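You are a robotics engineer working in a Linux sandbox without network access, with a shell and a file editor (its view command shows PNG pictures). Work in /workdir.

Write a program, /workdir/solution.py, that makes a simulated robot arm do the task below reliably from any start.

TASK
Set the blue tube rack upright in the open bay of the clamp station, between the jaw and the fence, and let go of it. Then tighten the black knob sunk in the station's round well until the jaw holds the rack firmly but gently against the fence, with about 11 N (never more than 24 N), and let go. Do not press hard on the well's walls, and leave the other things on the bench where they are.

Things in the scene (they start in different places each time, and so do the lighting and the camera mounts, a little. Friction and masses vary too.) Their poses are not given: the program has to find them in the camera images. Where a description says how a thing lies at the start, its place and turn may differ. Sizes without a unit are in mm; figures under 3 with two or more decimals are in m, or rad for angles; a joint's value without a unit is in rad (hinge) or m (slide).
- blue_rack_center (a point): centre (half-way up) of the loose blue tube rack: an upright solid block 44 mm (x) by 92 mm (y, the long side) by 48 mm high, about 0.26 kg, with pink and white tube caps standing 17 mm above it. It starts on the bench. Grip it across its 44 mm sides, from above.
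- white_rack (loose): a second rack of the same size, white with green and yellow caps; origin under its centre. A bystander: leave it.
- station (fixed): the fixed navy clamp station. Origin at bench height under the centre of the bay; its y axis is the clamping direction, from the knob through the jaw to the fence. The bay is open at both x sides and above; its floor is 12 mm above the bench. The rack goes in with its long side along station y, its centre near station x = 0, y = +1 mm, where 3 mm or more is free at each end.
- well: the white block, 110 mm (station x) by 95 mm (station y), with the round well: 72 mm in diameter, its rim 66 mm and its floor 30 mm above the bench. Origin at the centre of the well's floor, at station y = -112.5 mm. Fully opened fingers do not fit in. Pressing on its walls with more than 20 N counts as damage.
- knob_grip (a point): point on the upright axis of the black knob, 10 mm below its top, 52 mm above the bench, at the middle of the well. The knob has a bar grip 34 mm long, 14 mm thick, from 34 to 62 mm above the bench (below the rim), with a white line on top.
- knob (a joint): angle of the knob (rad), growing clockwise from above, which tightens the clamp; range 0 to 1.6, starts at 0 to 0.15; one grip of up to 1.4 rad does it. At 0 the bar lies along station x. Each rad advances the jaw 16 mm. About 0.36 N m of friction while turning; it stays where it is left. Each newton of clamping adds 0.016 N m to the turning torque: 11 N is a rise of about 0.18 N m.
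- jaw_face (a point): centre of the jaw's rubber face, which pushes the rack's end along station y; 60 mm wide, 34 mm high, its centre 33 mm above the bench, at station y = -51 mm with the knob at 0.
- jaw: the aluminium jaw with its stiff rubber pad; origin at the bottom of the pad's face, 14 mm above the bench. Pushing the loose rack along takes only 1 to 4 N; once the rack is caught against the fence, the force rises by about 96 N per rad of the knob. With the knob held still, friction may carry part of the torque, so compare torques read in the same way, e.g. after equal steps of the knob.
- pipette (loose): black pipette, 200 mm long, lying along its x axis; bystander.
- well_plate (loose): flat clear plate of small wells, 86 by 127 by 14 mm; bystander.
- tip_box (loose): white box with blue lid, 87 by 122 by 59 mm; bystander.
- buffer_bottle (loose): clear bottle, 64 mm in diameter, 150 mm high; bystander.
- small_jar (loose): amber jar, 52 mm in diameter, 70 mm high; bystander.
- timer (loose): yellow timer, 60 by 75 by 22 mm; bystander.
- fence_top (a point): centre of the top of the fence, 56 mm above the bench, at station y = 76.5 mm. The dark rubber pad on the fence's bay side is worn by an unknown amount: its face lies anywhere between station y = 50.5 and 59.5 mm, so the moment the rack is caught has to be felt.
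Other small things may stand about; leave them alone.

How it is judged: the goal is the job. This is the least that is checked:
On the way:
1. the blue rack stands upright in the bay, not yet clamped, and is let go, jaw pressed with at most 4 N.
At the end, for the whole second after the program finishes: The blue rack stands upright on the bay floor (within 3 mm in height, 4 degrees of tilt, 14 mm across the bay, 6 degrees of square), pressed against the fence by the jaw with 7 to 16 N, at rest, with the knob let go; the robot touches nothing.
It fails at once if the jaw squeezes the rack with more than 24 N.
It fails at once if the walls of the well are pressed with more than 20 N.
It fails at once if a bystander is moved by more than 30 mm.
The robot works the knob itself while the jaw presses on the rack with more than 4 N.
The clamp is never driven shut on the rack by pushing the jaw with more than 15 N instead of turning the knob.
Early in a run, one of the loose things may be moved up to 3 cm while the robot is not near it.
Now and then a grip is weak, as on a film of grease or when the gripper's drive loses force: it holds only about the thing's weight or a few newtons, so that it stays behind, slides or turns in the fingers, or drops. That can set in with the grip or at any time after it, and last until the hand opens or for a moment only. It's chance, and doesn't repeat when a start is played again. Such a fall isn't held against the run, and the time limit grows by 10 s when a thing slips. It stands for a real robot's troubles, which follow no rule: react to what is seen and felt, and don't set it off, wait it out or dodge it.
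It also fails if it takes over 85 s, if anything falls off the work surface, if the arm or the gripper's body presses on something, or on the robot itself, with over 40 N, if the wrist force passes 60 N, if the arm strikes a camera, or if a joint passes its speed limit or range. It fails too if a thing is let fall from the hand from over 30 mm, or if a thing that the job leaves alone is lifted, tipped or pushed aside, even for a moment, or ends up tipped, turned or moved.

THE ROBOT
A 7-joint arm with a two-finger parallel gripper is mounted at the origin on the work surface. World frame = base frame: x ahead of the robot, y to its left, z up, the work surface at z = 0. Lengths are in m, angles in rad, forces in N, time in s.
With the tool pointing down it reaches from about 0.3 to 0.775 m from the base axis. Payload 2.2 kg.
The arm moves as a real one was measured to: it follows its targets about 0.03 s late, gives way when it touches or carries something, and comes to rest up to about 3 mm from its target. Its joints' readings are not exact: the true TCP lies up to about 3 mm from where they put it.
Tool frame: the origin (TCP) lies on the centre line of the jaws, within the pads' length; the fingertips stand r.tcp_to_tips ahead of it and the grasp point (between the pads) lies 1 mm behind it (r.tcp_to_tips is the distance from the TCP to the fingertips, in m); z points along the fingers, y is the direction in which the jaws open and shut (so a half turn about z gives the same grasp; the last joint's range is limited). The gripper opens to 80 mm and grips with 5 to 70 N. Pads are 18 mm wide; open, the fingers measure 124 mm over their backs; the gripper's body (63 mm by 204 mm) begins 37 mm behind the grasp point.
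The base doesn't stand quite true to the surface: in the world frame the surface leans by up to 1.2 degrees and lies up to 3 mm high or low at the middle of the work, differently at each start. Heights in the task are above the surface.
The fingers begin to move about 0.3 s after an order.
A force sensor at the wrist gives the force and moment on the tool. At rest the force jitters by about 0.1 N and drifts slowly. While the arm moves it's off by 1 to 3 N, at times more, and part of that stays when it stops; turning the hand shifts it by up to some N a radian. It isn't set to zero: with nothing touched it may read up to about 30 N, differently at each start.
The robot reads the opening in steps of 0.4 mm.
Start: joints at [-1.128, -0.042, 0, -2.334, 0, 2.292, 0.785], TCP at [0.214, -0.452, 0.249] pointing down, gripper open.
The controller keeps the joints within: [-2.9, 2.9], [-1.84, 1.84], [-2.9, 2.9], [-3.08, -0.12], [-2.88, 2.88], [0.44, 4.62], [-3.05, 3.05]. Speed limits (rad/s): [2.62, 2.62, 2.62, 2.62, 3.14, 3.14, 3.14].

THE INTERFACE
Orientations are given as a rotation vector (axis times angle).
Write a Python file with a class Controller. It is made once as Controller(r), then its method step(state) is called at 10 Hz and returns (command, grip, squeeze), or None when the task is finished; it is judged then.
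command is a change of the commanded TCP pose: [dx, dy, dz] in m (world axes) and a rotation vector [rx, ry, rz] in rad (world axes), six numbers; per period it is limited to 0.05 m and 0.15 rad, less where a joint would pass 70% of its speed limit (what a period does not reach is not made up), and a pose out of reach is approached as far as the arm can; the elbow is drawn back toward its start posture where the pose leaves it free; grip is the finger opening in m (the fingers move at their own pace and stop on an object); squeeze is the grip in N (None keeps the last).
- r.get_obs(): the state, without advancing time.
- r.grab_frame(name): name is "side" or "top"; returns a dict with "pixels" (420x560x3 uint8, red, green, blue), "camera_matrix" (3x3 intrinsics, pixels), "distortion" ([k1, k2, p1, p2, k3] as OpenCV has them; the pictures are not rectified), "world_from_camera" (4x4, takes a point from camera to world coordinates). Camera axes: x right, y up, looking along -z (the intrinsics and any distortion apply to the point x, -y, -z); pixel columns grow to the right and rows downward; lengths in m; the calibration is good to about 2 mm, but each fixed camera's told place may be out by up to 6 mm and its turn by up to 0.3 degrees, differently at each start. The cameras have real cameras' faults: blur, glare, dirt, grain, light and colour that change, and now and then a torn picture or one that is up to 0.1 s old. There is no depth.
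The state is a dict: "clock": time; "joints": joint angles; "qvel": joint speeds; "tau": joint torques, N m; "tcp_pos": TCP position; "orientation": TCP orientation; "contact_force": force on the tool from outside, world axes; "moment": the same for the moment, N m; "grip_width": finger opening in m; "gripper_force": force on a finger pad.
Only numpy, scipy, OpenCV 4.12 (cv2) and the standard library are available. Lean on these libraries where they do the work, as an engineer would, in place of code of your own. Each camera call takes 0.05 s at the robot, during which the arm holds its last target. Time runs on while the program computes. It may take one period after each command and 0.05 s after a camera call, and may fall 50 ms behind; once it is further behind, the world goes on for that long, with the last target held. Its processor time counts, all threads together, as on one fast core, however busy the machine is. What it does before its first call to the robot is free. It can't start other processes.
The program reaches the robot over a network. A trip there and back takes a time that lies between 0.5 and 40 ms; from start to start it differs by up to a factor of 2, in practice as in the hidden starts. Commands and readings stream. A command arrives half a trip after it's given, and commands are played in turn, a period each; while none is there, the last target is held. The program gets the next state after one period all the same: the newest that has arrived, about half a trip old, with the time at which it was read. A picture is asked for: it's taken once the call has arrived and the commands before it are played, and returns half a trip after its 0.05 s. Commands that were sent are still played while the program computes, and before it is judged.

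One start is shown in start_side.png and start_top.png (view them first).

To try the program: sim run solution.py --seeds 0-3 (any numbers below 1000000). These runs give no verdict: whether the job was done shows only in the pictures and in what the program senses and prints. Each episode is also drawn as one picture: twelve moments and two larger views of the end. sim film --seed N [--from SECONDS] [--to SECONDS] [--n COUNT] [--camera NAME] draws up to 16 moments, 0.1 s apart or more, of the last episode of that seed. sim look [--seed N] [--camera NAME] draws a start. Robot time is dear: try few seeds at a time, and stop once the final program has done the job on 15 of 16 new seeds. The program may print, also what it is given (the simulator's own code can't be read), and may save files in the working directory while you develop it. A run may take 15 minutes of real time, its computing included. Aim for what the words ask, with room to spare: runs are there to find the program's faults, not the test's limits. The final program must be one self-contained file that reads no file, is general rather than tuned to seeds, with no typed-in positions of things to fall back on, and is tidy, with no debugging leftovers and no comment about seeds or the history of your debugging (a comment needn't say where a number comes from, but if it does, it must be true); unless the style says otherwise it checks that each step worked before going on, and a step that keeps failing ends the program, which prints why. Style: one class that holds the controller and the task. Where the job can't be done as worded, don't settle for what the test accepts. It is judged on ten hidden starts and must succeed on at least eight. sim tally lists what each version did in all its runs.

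View /workdir/start_side.png

View /workdir/start_top.png

```bash
cd /workdir; ls -la; sim --help; sim run --help; sim look --help; sim film --help; nproc; python3 -c "import cv2,scipy,numpy;print(cv2.__version__,scipy.__version__,numpy.__version__)"
```

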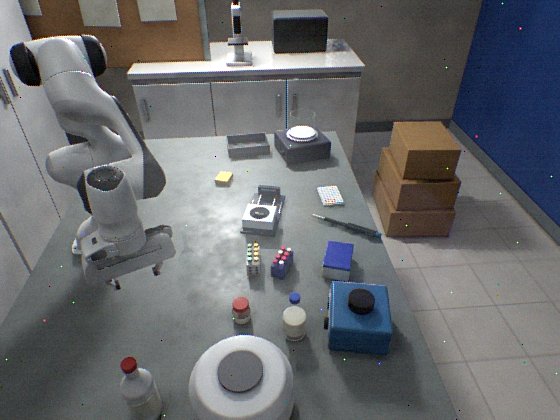

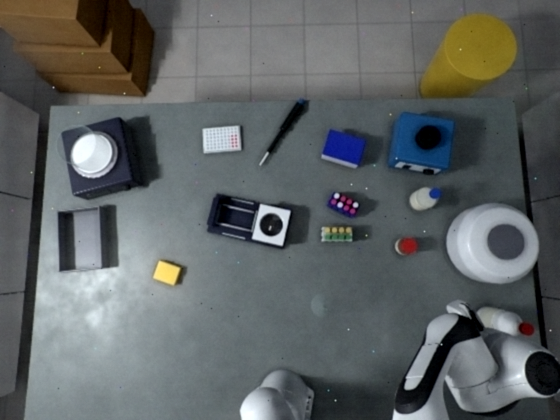

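```text
total 692
drwxr-xr-x  3 agent agent   4096 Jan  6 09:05 .
drwxr-xr-x 23 root  root    4096 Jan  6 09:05 ..
drwxr-xr-x  2 agent agent   4096 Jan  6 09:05 pics
-rw-r--r--  1 agent agent 397796 Jan  1  1970 start_side.png
-rw-r--r--  1 agent agent 292909 Jan  1  1970 start_top.png
usage: sim [-h] {run,look,film,tally} ...

positional arguments:
  {run,look,film,tally}

options:
  -h, --help            show this help message and exit
usage: sim run [-h] [--seeds SEEDS] [--film] program

positional arguments:
  program

options:
  -h, --help     show this help message and exit
  --seeds SEEDS
  --film
usage: sim look [-h] [--seed SEED] [--camera CAMERA]

options:
  -h, --help       show this help message and exit
  --seed SEED
  --camera CAMERA
usage: sim film [-h] [--seed SEED] [--from START] [--to STOP] [--n N]
                [--camera CAMERA]

options:
  -h, --help       show this help message and exit
  --seed SEED
  --from START
  --to STOP
  --n N
  --camera CAMERA
4
4.12.0 1.16.1 2.3.5
```

```bash
cd /workdir; mkdir -p data; cat > grab.py <<'E'
import numpy as np, pickle, time, os
class Controller:
    def __init__(s,r):
        s.r=r
        print([a for a in dir(r) if not a.startswith('_')], r.tcp_to_tips)
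    def step(s,st):
        fr={n:[s.r.grab_frame(n) for i in range(5)] for n in ('top','side')}
        k=len(os.listdir('/workdir/data'))
        pickle.dump((fr,st),open('/workdir/data/g%d_%d.pkl'%(k,os.getpid()),'wb'))
        np.set_printoptions(precision=4,suppress=True)
        print(k,st)
        for n in fr: print({k:v for k,v in fr[n][0].items() if k!='pixels'})
        print(s.r.get_obs()['clock'])
        return None
E
time sim run grab.py --seeds 0-5; ls data pics; sim tally
```

```text
seed 0: ran (2.01 s)
  peaks (forces smoothed over 0.04 s; joint_speed as a share of its limit): {'wrist_N': 0.06, 'joint_speed': 0.0}
  printed:
    ['Unreachable', 'get_obs', 'grab_frame', 'tcp_to_tips'] 0.008
    2 {'clock': 0.0, 'joints': array([-1.1281, -0.0418,  0.0001, -2.3359,  0.    ,  2.2921,  0.7854]), 'qvel': array([-0.0022, -0.0012, -0.0017, -0.0007,  0.0007,  0.0043,  0.0005]), 'tau': array([ -0.1241, -27.0595,  -0.1488,  21.7482,   0.4758,   2.5976,
             0.0947]), 'tcp_pos': array([ 0.2139, -0.4511,  0.2485]), 'orientation': array([-2.6541,  1.6789,  0.0025]), 'contact_force': array([ 2.3978,  4.5977, -7.7005]), 'moment': array([ 0.1409, -0.0115,  0.0342]), 'gripper_force': 0.0, 'grip_width': 0.08058}
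    {'camera_matrix': array([[370.37,   0.  , 279.5 ],
           [  0.  , 370.37, 209.5 ],
           [  0.  ,   0.  ,   1.  ]]), 'distortion': array([-0.05,  0.06,  0.  ,  0.  ,  0.  ]), 'world_from_camera': array([[-0.0073,  0.9833, -0.1818,  0.3809],
           [-0.9999, -0.0089, -0.0079, -0.0213],
           [-0.0093,  0.1818,  0.9833,  1.1891],
           [ 0.    ,  0.    ,  0.    ,  1.    ]])}
    {'camera_matrix': array([[403.2175,   0.    , 279.5   ],
           [  0.    , 403.2175, 209.5   ],
           [  0.    ,   0.    ,   1.    ]]), 'distortion': array([-0.,  0.,  0.,  0.,  0.]), 'world_from_camera': array([[ 0.9983,  0.0296, -0.0498,  0.5185],
           [-0.0576,  0.5943, -0.8022, -1.1507],
           [ 0.0058,  0.8037,  0.595 ,  0.9126],
           [ 0.    ,  0.    ,  0.    ,  1.    ]])}
    0.7
seed 1: ran (2.08 s)
  peaks (forces smoothed over 0.04 s; joint_speed as a share of its limit): {'wrist_N': 0.03, 'joint_speed': 0.0}
  printed:
    ['Unreachable', 'get_obs', 'grab_frame', 'tcp_to_tips'] 0.008
    3 {'clock': 0.0, 'joints': array([-1.1281, -0.0418,  0.0001, -2.3359,  0.    ,  2.2922,  0.7854]), 'qvel': array([-0.0019, -0.0001,  0.0027,  0.0017,  0.0018,  0.0024,  0.001 ]), 'tau': array([  0.4155, -27.1429,   0.408 ,  21.712 ,   0.4749,   2.5936,
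             0.0946]), 'tcp_pos': array([ 0.2139, -0.4511,  0.2485]), 'orientation': array([-2.6541,  1.6789,  0.0025]), 'contact_force': array([ 0.6817, -4.3909, -1.9859]), 'moment': array([ 0.015 , -0.0102,  0.0038]), 'gripper_force': 0.0, 'grip_width': 0.08058}
    {'camera_matrix': array([[370.37,   0.  , 279.5 ],
           [  0.  , 370.37, 209.5 ],
           [  0.  ,   0.  ,   1.  ]]), 'distortion': array([-0.05,  0.06,  0.  ,  0.  ,  0.  ]), 'world_from_camera': array([[-0.0199,  0.9845, -0.1741,  0.383 ],
           [-0.9998, -0.0201,  0.0004,  0.0039],
           [-0.0031,  0.1741,  0.9847,  1.2109],
           [ 0.    ,  0.    ,  0.    ,  1.    ]])}
    {'camera_matrix': array([[403.2175,   0.    , 279.5   ],
           [  0.    , 403.2175, 209.5   ],
           [  0.    ,   0.    ,   1.    ]]), 'distortion': array([-0.,  0.,  0.,  0.,  0.]), 'world_from_camera': array([[ 0.996 ,  0.0799, -0.039 ,  0.5333],
           [-0.0799,  0.6103, -0.7882, -1.1251],
           [-0.0392,  0.7882,  0.6142,  0.9391],
           [ 0.    ,  0.    ,  0.    ,  1.    ]])}
    0.775
seed 2: ran (2.07 s)
  peaks (forces smoothed over 0.04 s; joint_speed as a share of its limit): {'wrist_N': 0.04, 'joint_speed': 0.0}
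  printed:
    ['Unreachable', 'get_obs', 'grab_frame', 'tcp_to_tips'] 0.008
    1 {'clock': 0.0, 'joints': array([-1.1281, -0.0418,  0.0001, -2.3359,  0.    ,  2.2922,  0.7854]), 'qvel': array([ 0.0013,  0.001 ,  0.0013, -0.0015,  0.0009,  0.0015,  0.0003]), 'tau': array([ -0.2508, -27.039 ,  -0.2871,  21.7562,   0.4798,   2.5995,
             0.086 ]), 'tcp_pos': array([ 0.2139, -0.4511,  0.2485]), 'orientation': array([-2.6541,  1.6789,  0.0025]), 'contact_force': array([-0.1794, -1.6668, -6.6104]), 'moment': array([ 0.0488, -0.0901,  0.0195]), 'gripper_force': 0.0, 'grip_width': 0.08058}
    {'camera_matrix': array([[370.37,   0.  , 279.5 ],
           [  0.  , 370.37, 209.5 ],
           [  0.  ,   0.  ,   1.  ]]), 'distortion': array([-0.05,  0.06,  0.  ,  0.  ,  0.  ]), 'world_from_camera': array([[ 0.0143,  0.9818, -0.1893,  0.3701],
           [-0.9998,  0.0167,  0.011 ,  0.0027],
           [ 0.014 ,  0.1891,  0.9819,  1.2117],
           [ 0.    ,  0.    ,  0.    ,  1.    ]])}
    {'camera_matrix': array([[403.2175,   0.    , 279.5   ],
           [  0.    , 403.2175, 209.5   ],
           [  0.    ,   0.    ,   1.    ]]), 'distortion': array([-0.,  0.,  0.,  0.,  0.]), 'world_from_camera': array([[ 0.9975,  0.0317, -0.0631,  0.5107],
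           [-0.0692,  0.616 , -0.7847, -1.1354],
           [ 0.014 ,  0.7871,  0.6167,  0.9423],
           [ 0.    ,  0.    ,  0.    ,  1.    ]])}
    0.7667
seed 3: ran (2.0 s)
  peaks (forces smoothed over 0.04 s; joint_speed as a share of its limit): {'wrist_N': 0.09, 'joint_speed': 0.0}
  printed:
    ['Unreachable', 'get_obs', 'grab_frame', 'tcp_to_tips'] 0.008
    0 {'clock': 0.0, 'joints': array([-1.1281, -0.0418,  0.0001, -2.3359,  0.    ,  2.2922,  0.7854]), 'qvel': array([ 0.0001,  0.001 , -0.0005, -0.0013,  0.0002, -0.0011, -0.0003]), 'tau': array([ -0.5238, -27.358 ,  -0.5756,  21.5947,   0.4771,   2.5787,
             0.0957]), 'tcp_pos': array([ 0.2139, -0.4511,  0.2485]), 'orientation': array([-2.6541,  1.6789,  0.0025]), 'contact_force': array([2.1725, 0.0007, 0.2213]), 'moment': array([-0.0051, -0.0329,  0.0103]), 'gripper_force': 0.0, 'grip_width': 0.08058}
    {'camera_matrix': array([[370.37,   0.  , 279.5 ],
           [  0.  , 370.37, 209.5 ],
           [  0.  ,   0.  ,   1.  ]]), 'distortion': array([-0.05,  0.06,  0.  ,  0.  ,  0.  ]), 'world_from_camera': array([[ 0.0233,  0.9842, -0.1755,  0.3634],
           [-0.9997,  0.0209, -0.0158, -0.0043],
           [-0.0119,  0.1758,  0.9844,  1.2074],
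           [ 0.    ,  0.    ,  0.    ,  1.    ]])}
    {'camera_matrix': array([[403.2175,   0.    , 279.5   ],
           [  0.    , 403.2175, 209.5   ],
           [  0.    ,   0.    ,   1.    ]]), 'distortion': array([-0.,  0.,  0.,  0.,  0.]), 'world_from_camera': array([[ 0.9974,  0.0179, -0.0694,  0.4795],
           [-0.0661,  0.6053, -0.7932, -1.1219],
           [ 0.0278,  0.7958,  0.6049,  0.9127],
           [ 0.    ,  0.    ,  0.    ,  1.    ]])}
    0.6917
seed 4: ran (2.01 s)
  peaks (forces smoothed over 0.04 s; joint_speed as a share of its limit): {'wrist_N': 0.04, 'joint_speed': 0.0}
  printed:
    ['Unreachable', 'get_obs', 'grab_frame', 'tcp_to_tips'] 0.008
    4 {'clock': 0.0, 'joints': array([-1.1281, -0.0418,  0.0001, -2.3359,  0.    ,  2.2922,  0.7854]), 'qvel': array([-0.0006, -0.0008, -0.001 ,  0.0003,  0.0007, -0.0004,  0.0001]), 'tau': array([  0.3323, -27.2552,   0.3095,  21.66  ,   0.4654,   2.5943,
             0.0841]), 'tcp_pos': array([ 0.2139, -0.4511,  0.2485]), 'orientation': array([-2.6541,  1.6789,  0.0025]), 'contact_force': array([-5.4176, -0.4617, -1.6338]), 'moment': array([-0.0101,  0.1384,  0.0499]), 'gripper_force': 0.0, 'grip_width': 0.08058}
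    {'camera_matrix': array([[370.37,   0.  , 279.5 ],
           [  0.  , 370.37, 209.5 ],
           [  0.  ,   0.  ,   1.  ]]), 'distortion': array([-0.05,  0.06,  0.  ,  0.  ,  0.  ]), 'world_from_camera': array([[ 0.0116,  0.9836, -0.1801,  0.3783],
           [-0.9999,  0.0097, -0.0119, -0.0063],
           [-0.01  ,  0.1802,  0.9836,  1.2165],
           [ 0.    ,  0.    ,  0.    ,  1.    ]])}
    {'camera_matrix': array([[403.2175,   0.    , 279.5   ],
           [  0.    , 403.2175, 209.5   ],
           [  0.    ,   0.    ,   1.    ]]), 'distortion': array([-0.,  0.,  0.,  0.,  0.]), 'world_from_camera': array([[ 0.9997,  0.0234, -0.0119,  0.5446],
           [-0.0238,  0.6135, -0.7894, -1.1499],
           [-0.0112,  0.7894,  0.6138,  0.9591],
           [ 0.    ,  0.    ,  0.    ,  1.    ]])}
    0.7
seed 5: ran (2.05 s)
  peaks (forces smoothed over 0.04 s; joint_speed as a share of its limit): {'wrist_N': 0.07, 'joint_speed': 0.0}
  printed:
    ['Unreachable', 'get_obs', 'grab_frame', 'tcp_to_tips'] 0.008
    5 {'clock': 0.0, 'joints': array([-1.1281, -0.0418,  0.0001, -2.3359,  0.    ,  2.2921,  0.7854]), 'qvel': array([-0.0011, -0.0014,  0.0007, -0.0001,  0.0007, -0.002 , -0.0011]), 'tau': array([ -0.1924, -26.9404,  -0.2241,  21.7933,   0.4757,   2.6056,
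             0.0978]), 'tcp_pos': array([ 0.2139, -0.4511,  0.2485]), 'orientation': array([-2.6541,  1.6789,  0.0025]), 'contact_force': array([ 1.0476, -5.4062, -1.0587]), 'moment': array([-0.3704, -0.0401, -0.1405]), 'gripper_force': 0.0, 'grip_width': 0.08058}
    {'camera_matrix': array([[370.37,   0.  , 279.5 ],
           [  0.  , 370.37, 209.5 ],
           [  0.  ,   0.  ,   1.  ]]), 'distortion': array([-0.05,  0.06,  0.  ,  0.  ,  0.  ]), 'world_from_camera': array([[-0.016 ,  0.9839, -0.1777,  0.3734],
           [-0.9999, -0.0159,  0.0022, -0.0062],
           [-0.0006,  0.1777,  0.9841,  1.1979],
           [ 0.    ,  0.    ,  0.    ,  1.    ]])}
    {'camera_matrix': array([[403.2175,   0.    , 279.5   ],
           [  0.    , 403.2175, 209.5   ],
           [  0.    ,   0.    ,   1.    ]]), 'distortion': array([-0.,  0.,  0.,  0.,  0.]), 'world_from_camera': array([[ 0.9962,  0.0672, -0.0546,  0.5011],
           [-0.0837,  0.5863, -0.8058, -1.1454],
           [-0.0222,  0.8073,  0.5897,  0.9221],
           [ 0.    ,  0.    ,  0.    ,  1.    ]])}
    0.7417
6 run
data:
g0_905.pkl
g1_903.pkl
g2_900.pkl
g3_901.pkl
g4_3041.pkl
g5_3071.pkl

pics:
version 1, grab.py: 6 runs, on seeds 0-5; peak wrist force 0 N, highest fall 0 mm, largest shift of a thing to be left alone 0 mm
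The program as it stands hasn't run.

real	0m32.879s
user	0m0.070s
sys	0m0.008s
```

```bash
cd /workdir; cat > v.py <<'E'
import pickle,glob,cv2,numpy as np
fs=sorted(glob.glob('data/g*.pkl'))
for cam in('top','side'):
    ims=[np.median([f['pixels'] for f in pickle.load(open(p,'rb'))[0][cam]],0).astype(np.uint8) for p in fs[:6]]
    cv2.imwrite(f'pics/all_{cam}.png',np.vstack([np.hstack(ims[:3]),np.hstack(ims[3:])])[...,::-1])
    if cam=='top': c=[cv2.resize(i[140:300,170:400],None,fx=3,fy=3,interpolation=cv2.INTER_CUBIC) for i in ims]
    else: c=[cv2.resize(i[150:310,170:400],None,fx=3,fy=3,interpolation=cv2.INTER_CUBIC) for i in ims]
    cv2.imwrite(f'pics/crop_{cam}.png',np.vstack([np.hstack(c[:3]),np.hstack(c[3:])])[...,::-1])
E
python3 v.py
```

View /workdir/pics/all_top.png

View /workdir/pics/crop_top.png

View /workdir/pics/crop_side.png

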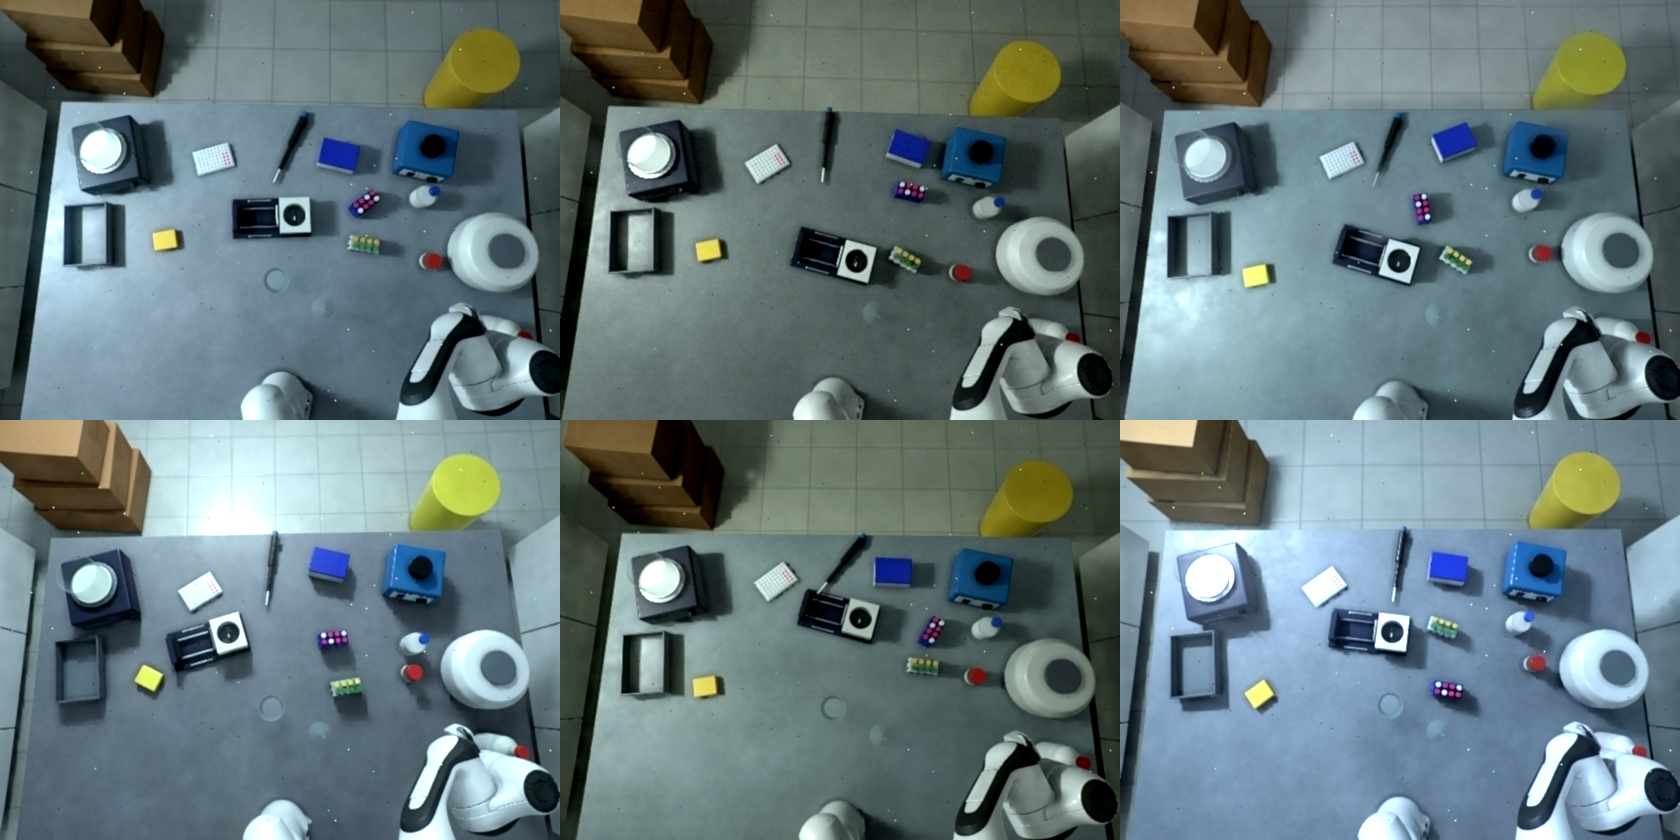

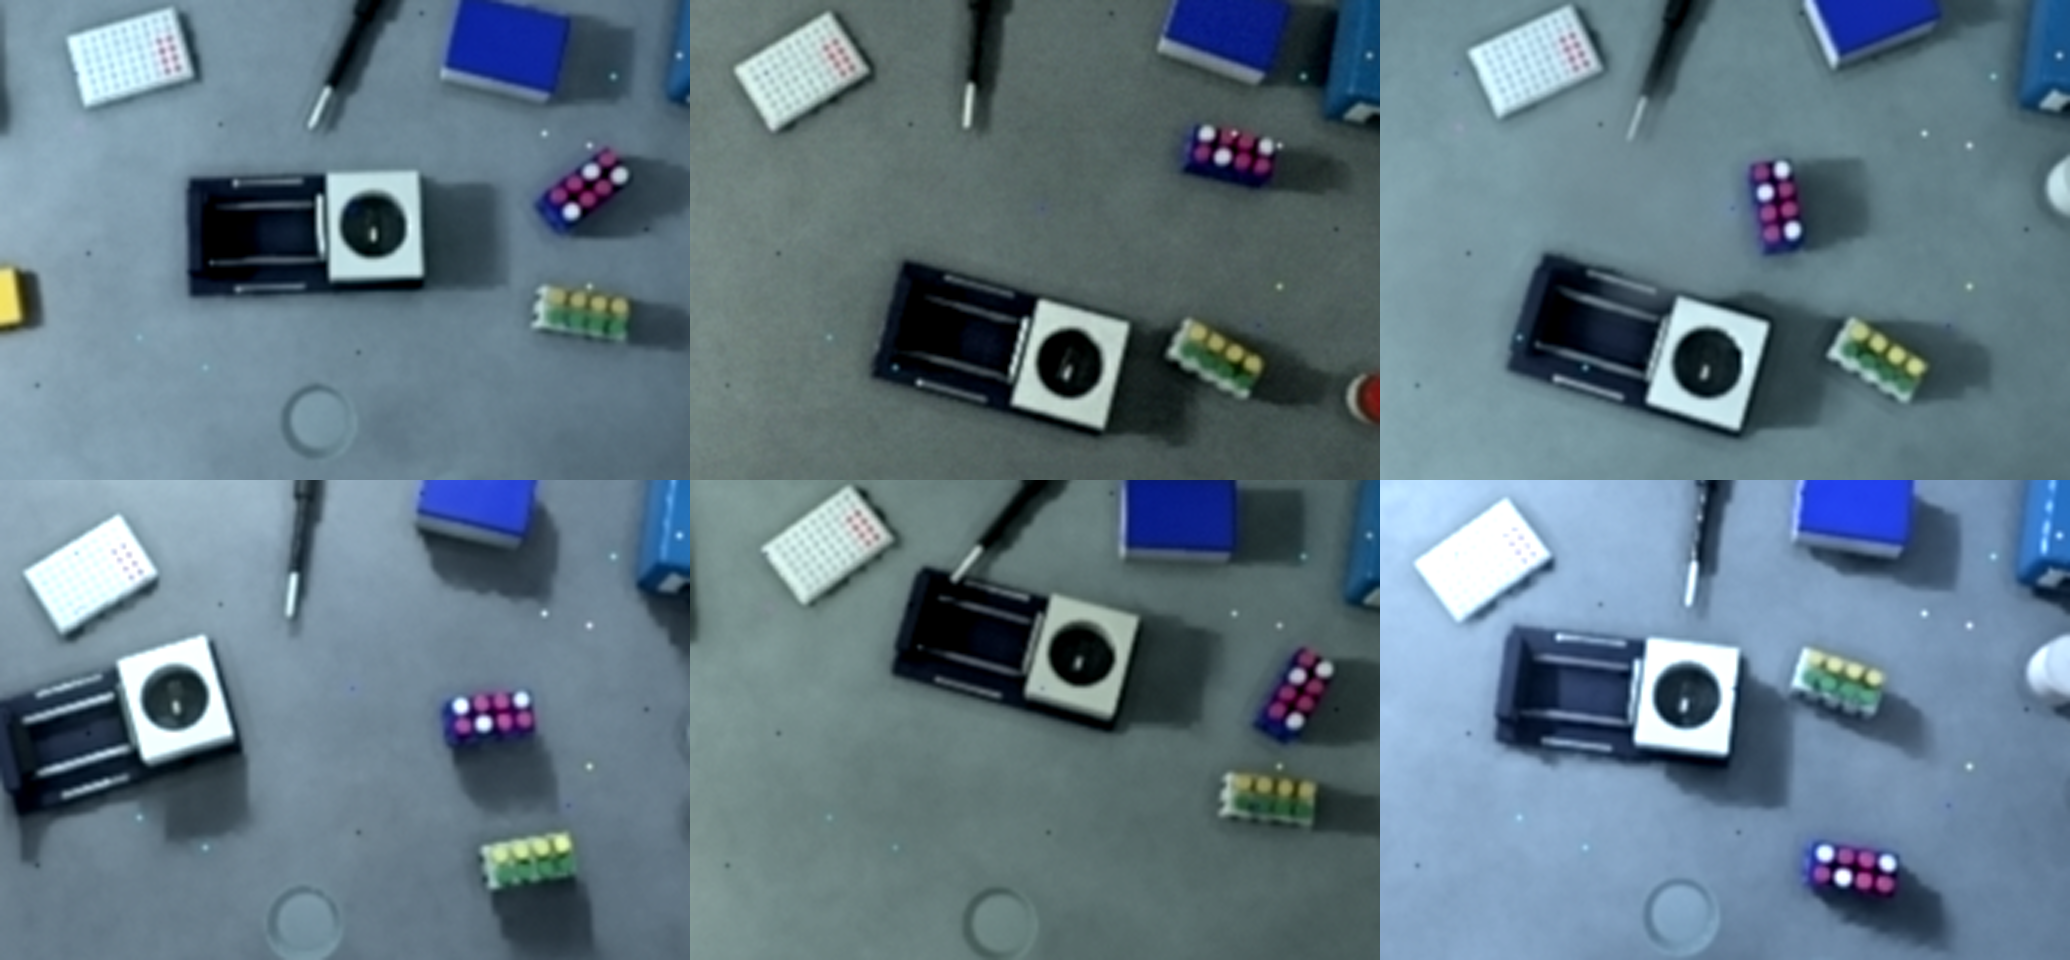

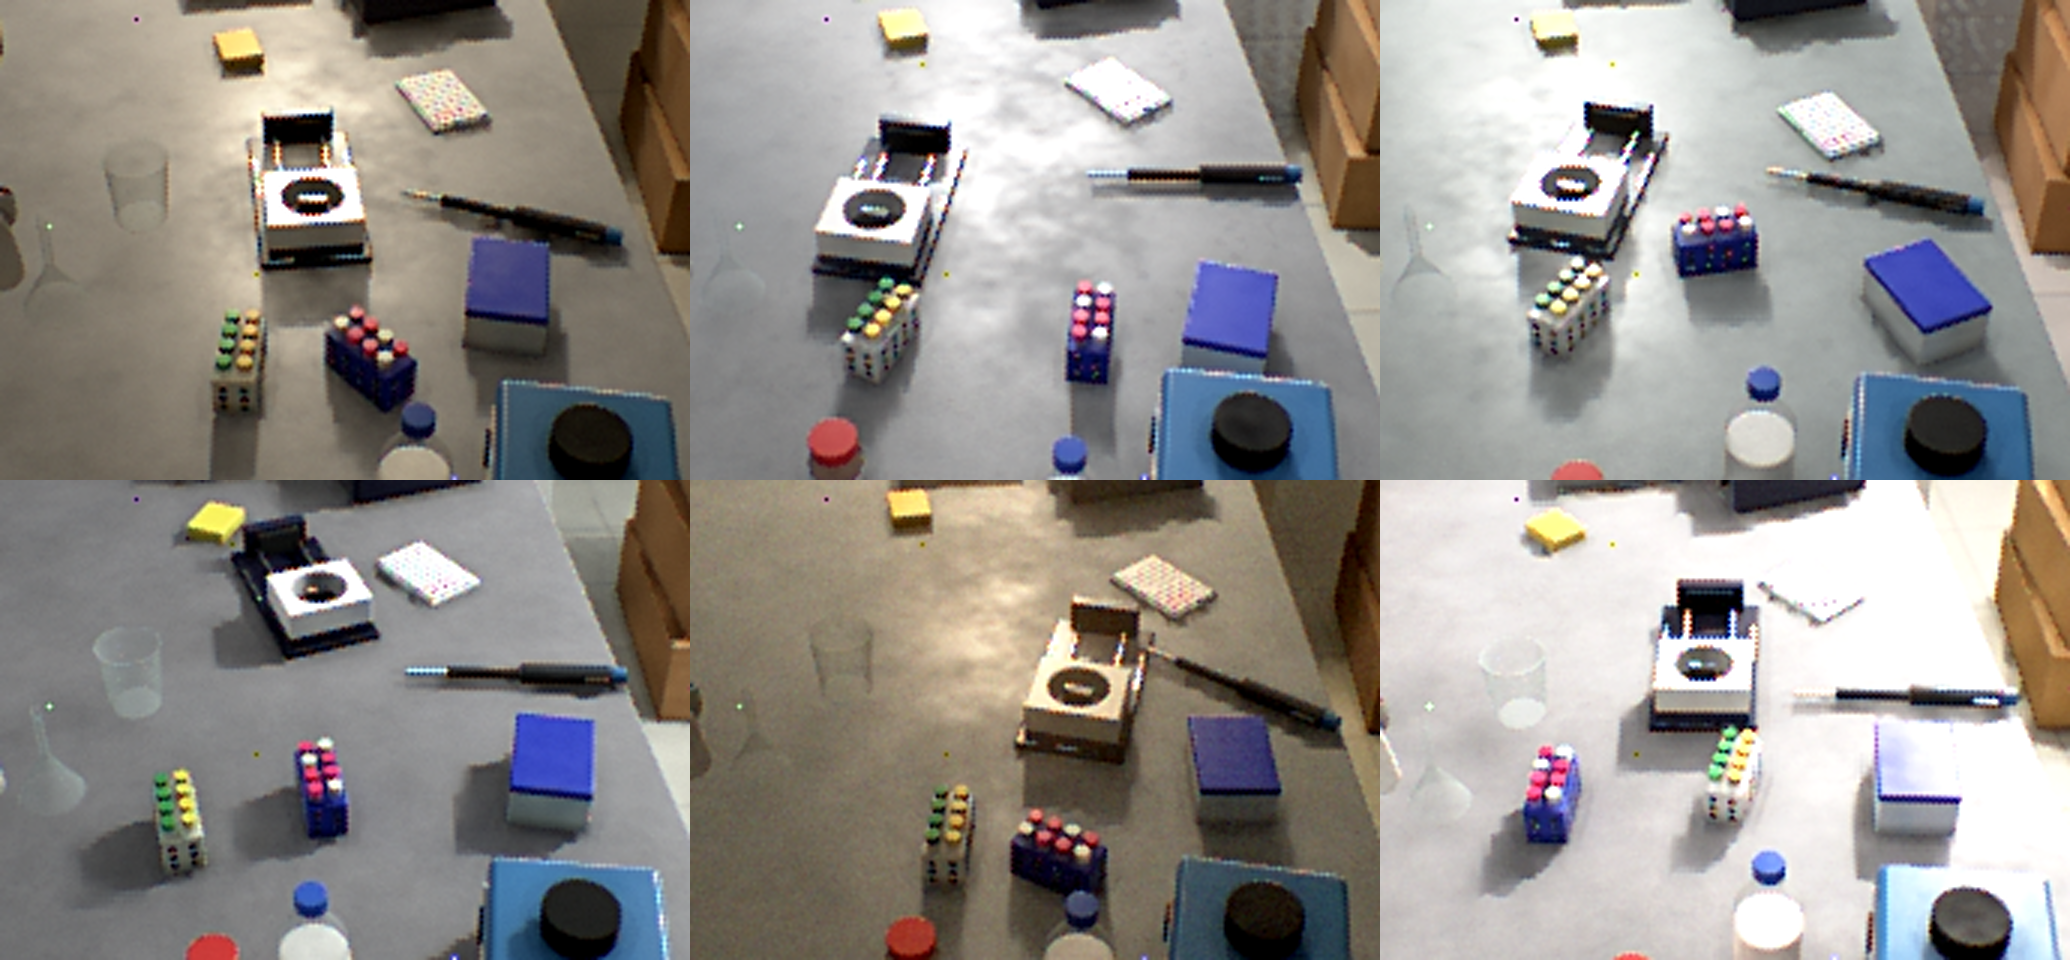

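```bash
cd /workdir; cat > vis0.py <<'E'
import pickle,glob,cv2,numpy as np
def project(fr,P):
    T=fr['world_from_camera'];K=fr['camera_matrix'];k1,k2,p1,p2,k3=fr['distortion']
    c=(P-T[:3,3])@T[:3,:3]; x=c[...,0]/-c[...,2]; y=c[...,1]/c[...,2]
    r=x*x+y*y; d=1+r*(k1+r*(k2+r*k3))
    return (K[0,0]*x*d+K[0,2]).astype(np.float32),(K[1,1]*y*d+K[1,2]).astype(np.float32)
def rect(fr,img,c,yaw,z,hx,hy,res):
    u,v=np.meshgrid(np.arange(-hx,hx+res/2,res),np.arange(-hy,hy+res/2,res))
    C,S=np.cos(yaw),np.sin(yaw)
    P=np.stack([c[0]+C*u-S*v,c[1]+S*u+C*v,np.full_like(u,z)],-1)
    return cv2.remap(img,*project(fr,P),cv2.INTER_CUBIC)
if __name__=='__main__':
    out=[]
    for p in sorted(glob.glob('data/g*.pkl'))[:6]:
        f=pickle.load(open(p,'rb'))[0]['top']
        im=np.median([x['pixels'] for x in f],0).astype(np.uint8)
        out.append(rect(f[0],im,(.55,0),0,.066,.25,.4,.001))
        print([round(float(np.abs(x['pixels'].astype(float)-im).mean()),1) for x in f])
    cv2.imwrite('pics/r.png',np.hstack(out[:4])[...,::-1])
E
python3 vis0.py
```

View /workdir/pics/r.png

```text
[0.6, 1.2, 0.5, 0.9, 1.3]
[3.4, 2.4, 2.4, 3.4, 2.4]
[4.0, 0.3, 0.7, 1.9, 0.3]
[0.3, 1.5, 0.8, 1.5, 0.3]
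[2.2, 6.1, 2.3, 6.2, 2.5]
[0.4, 0.4, 0.3, 3.8, 0.4]
```

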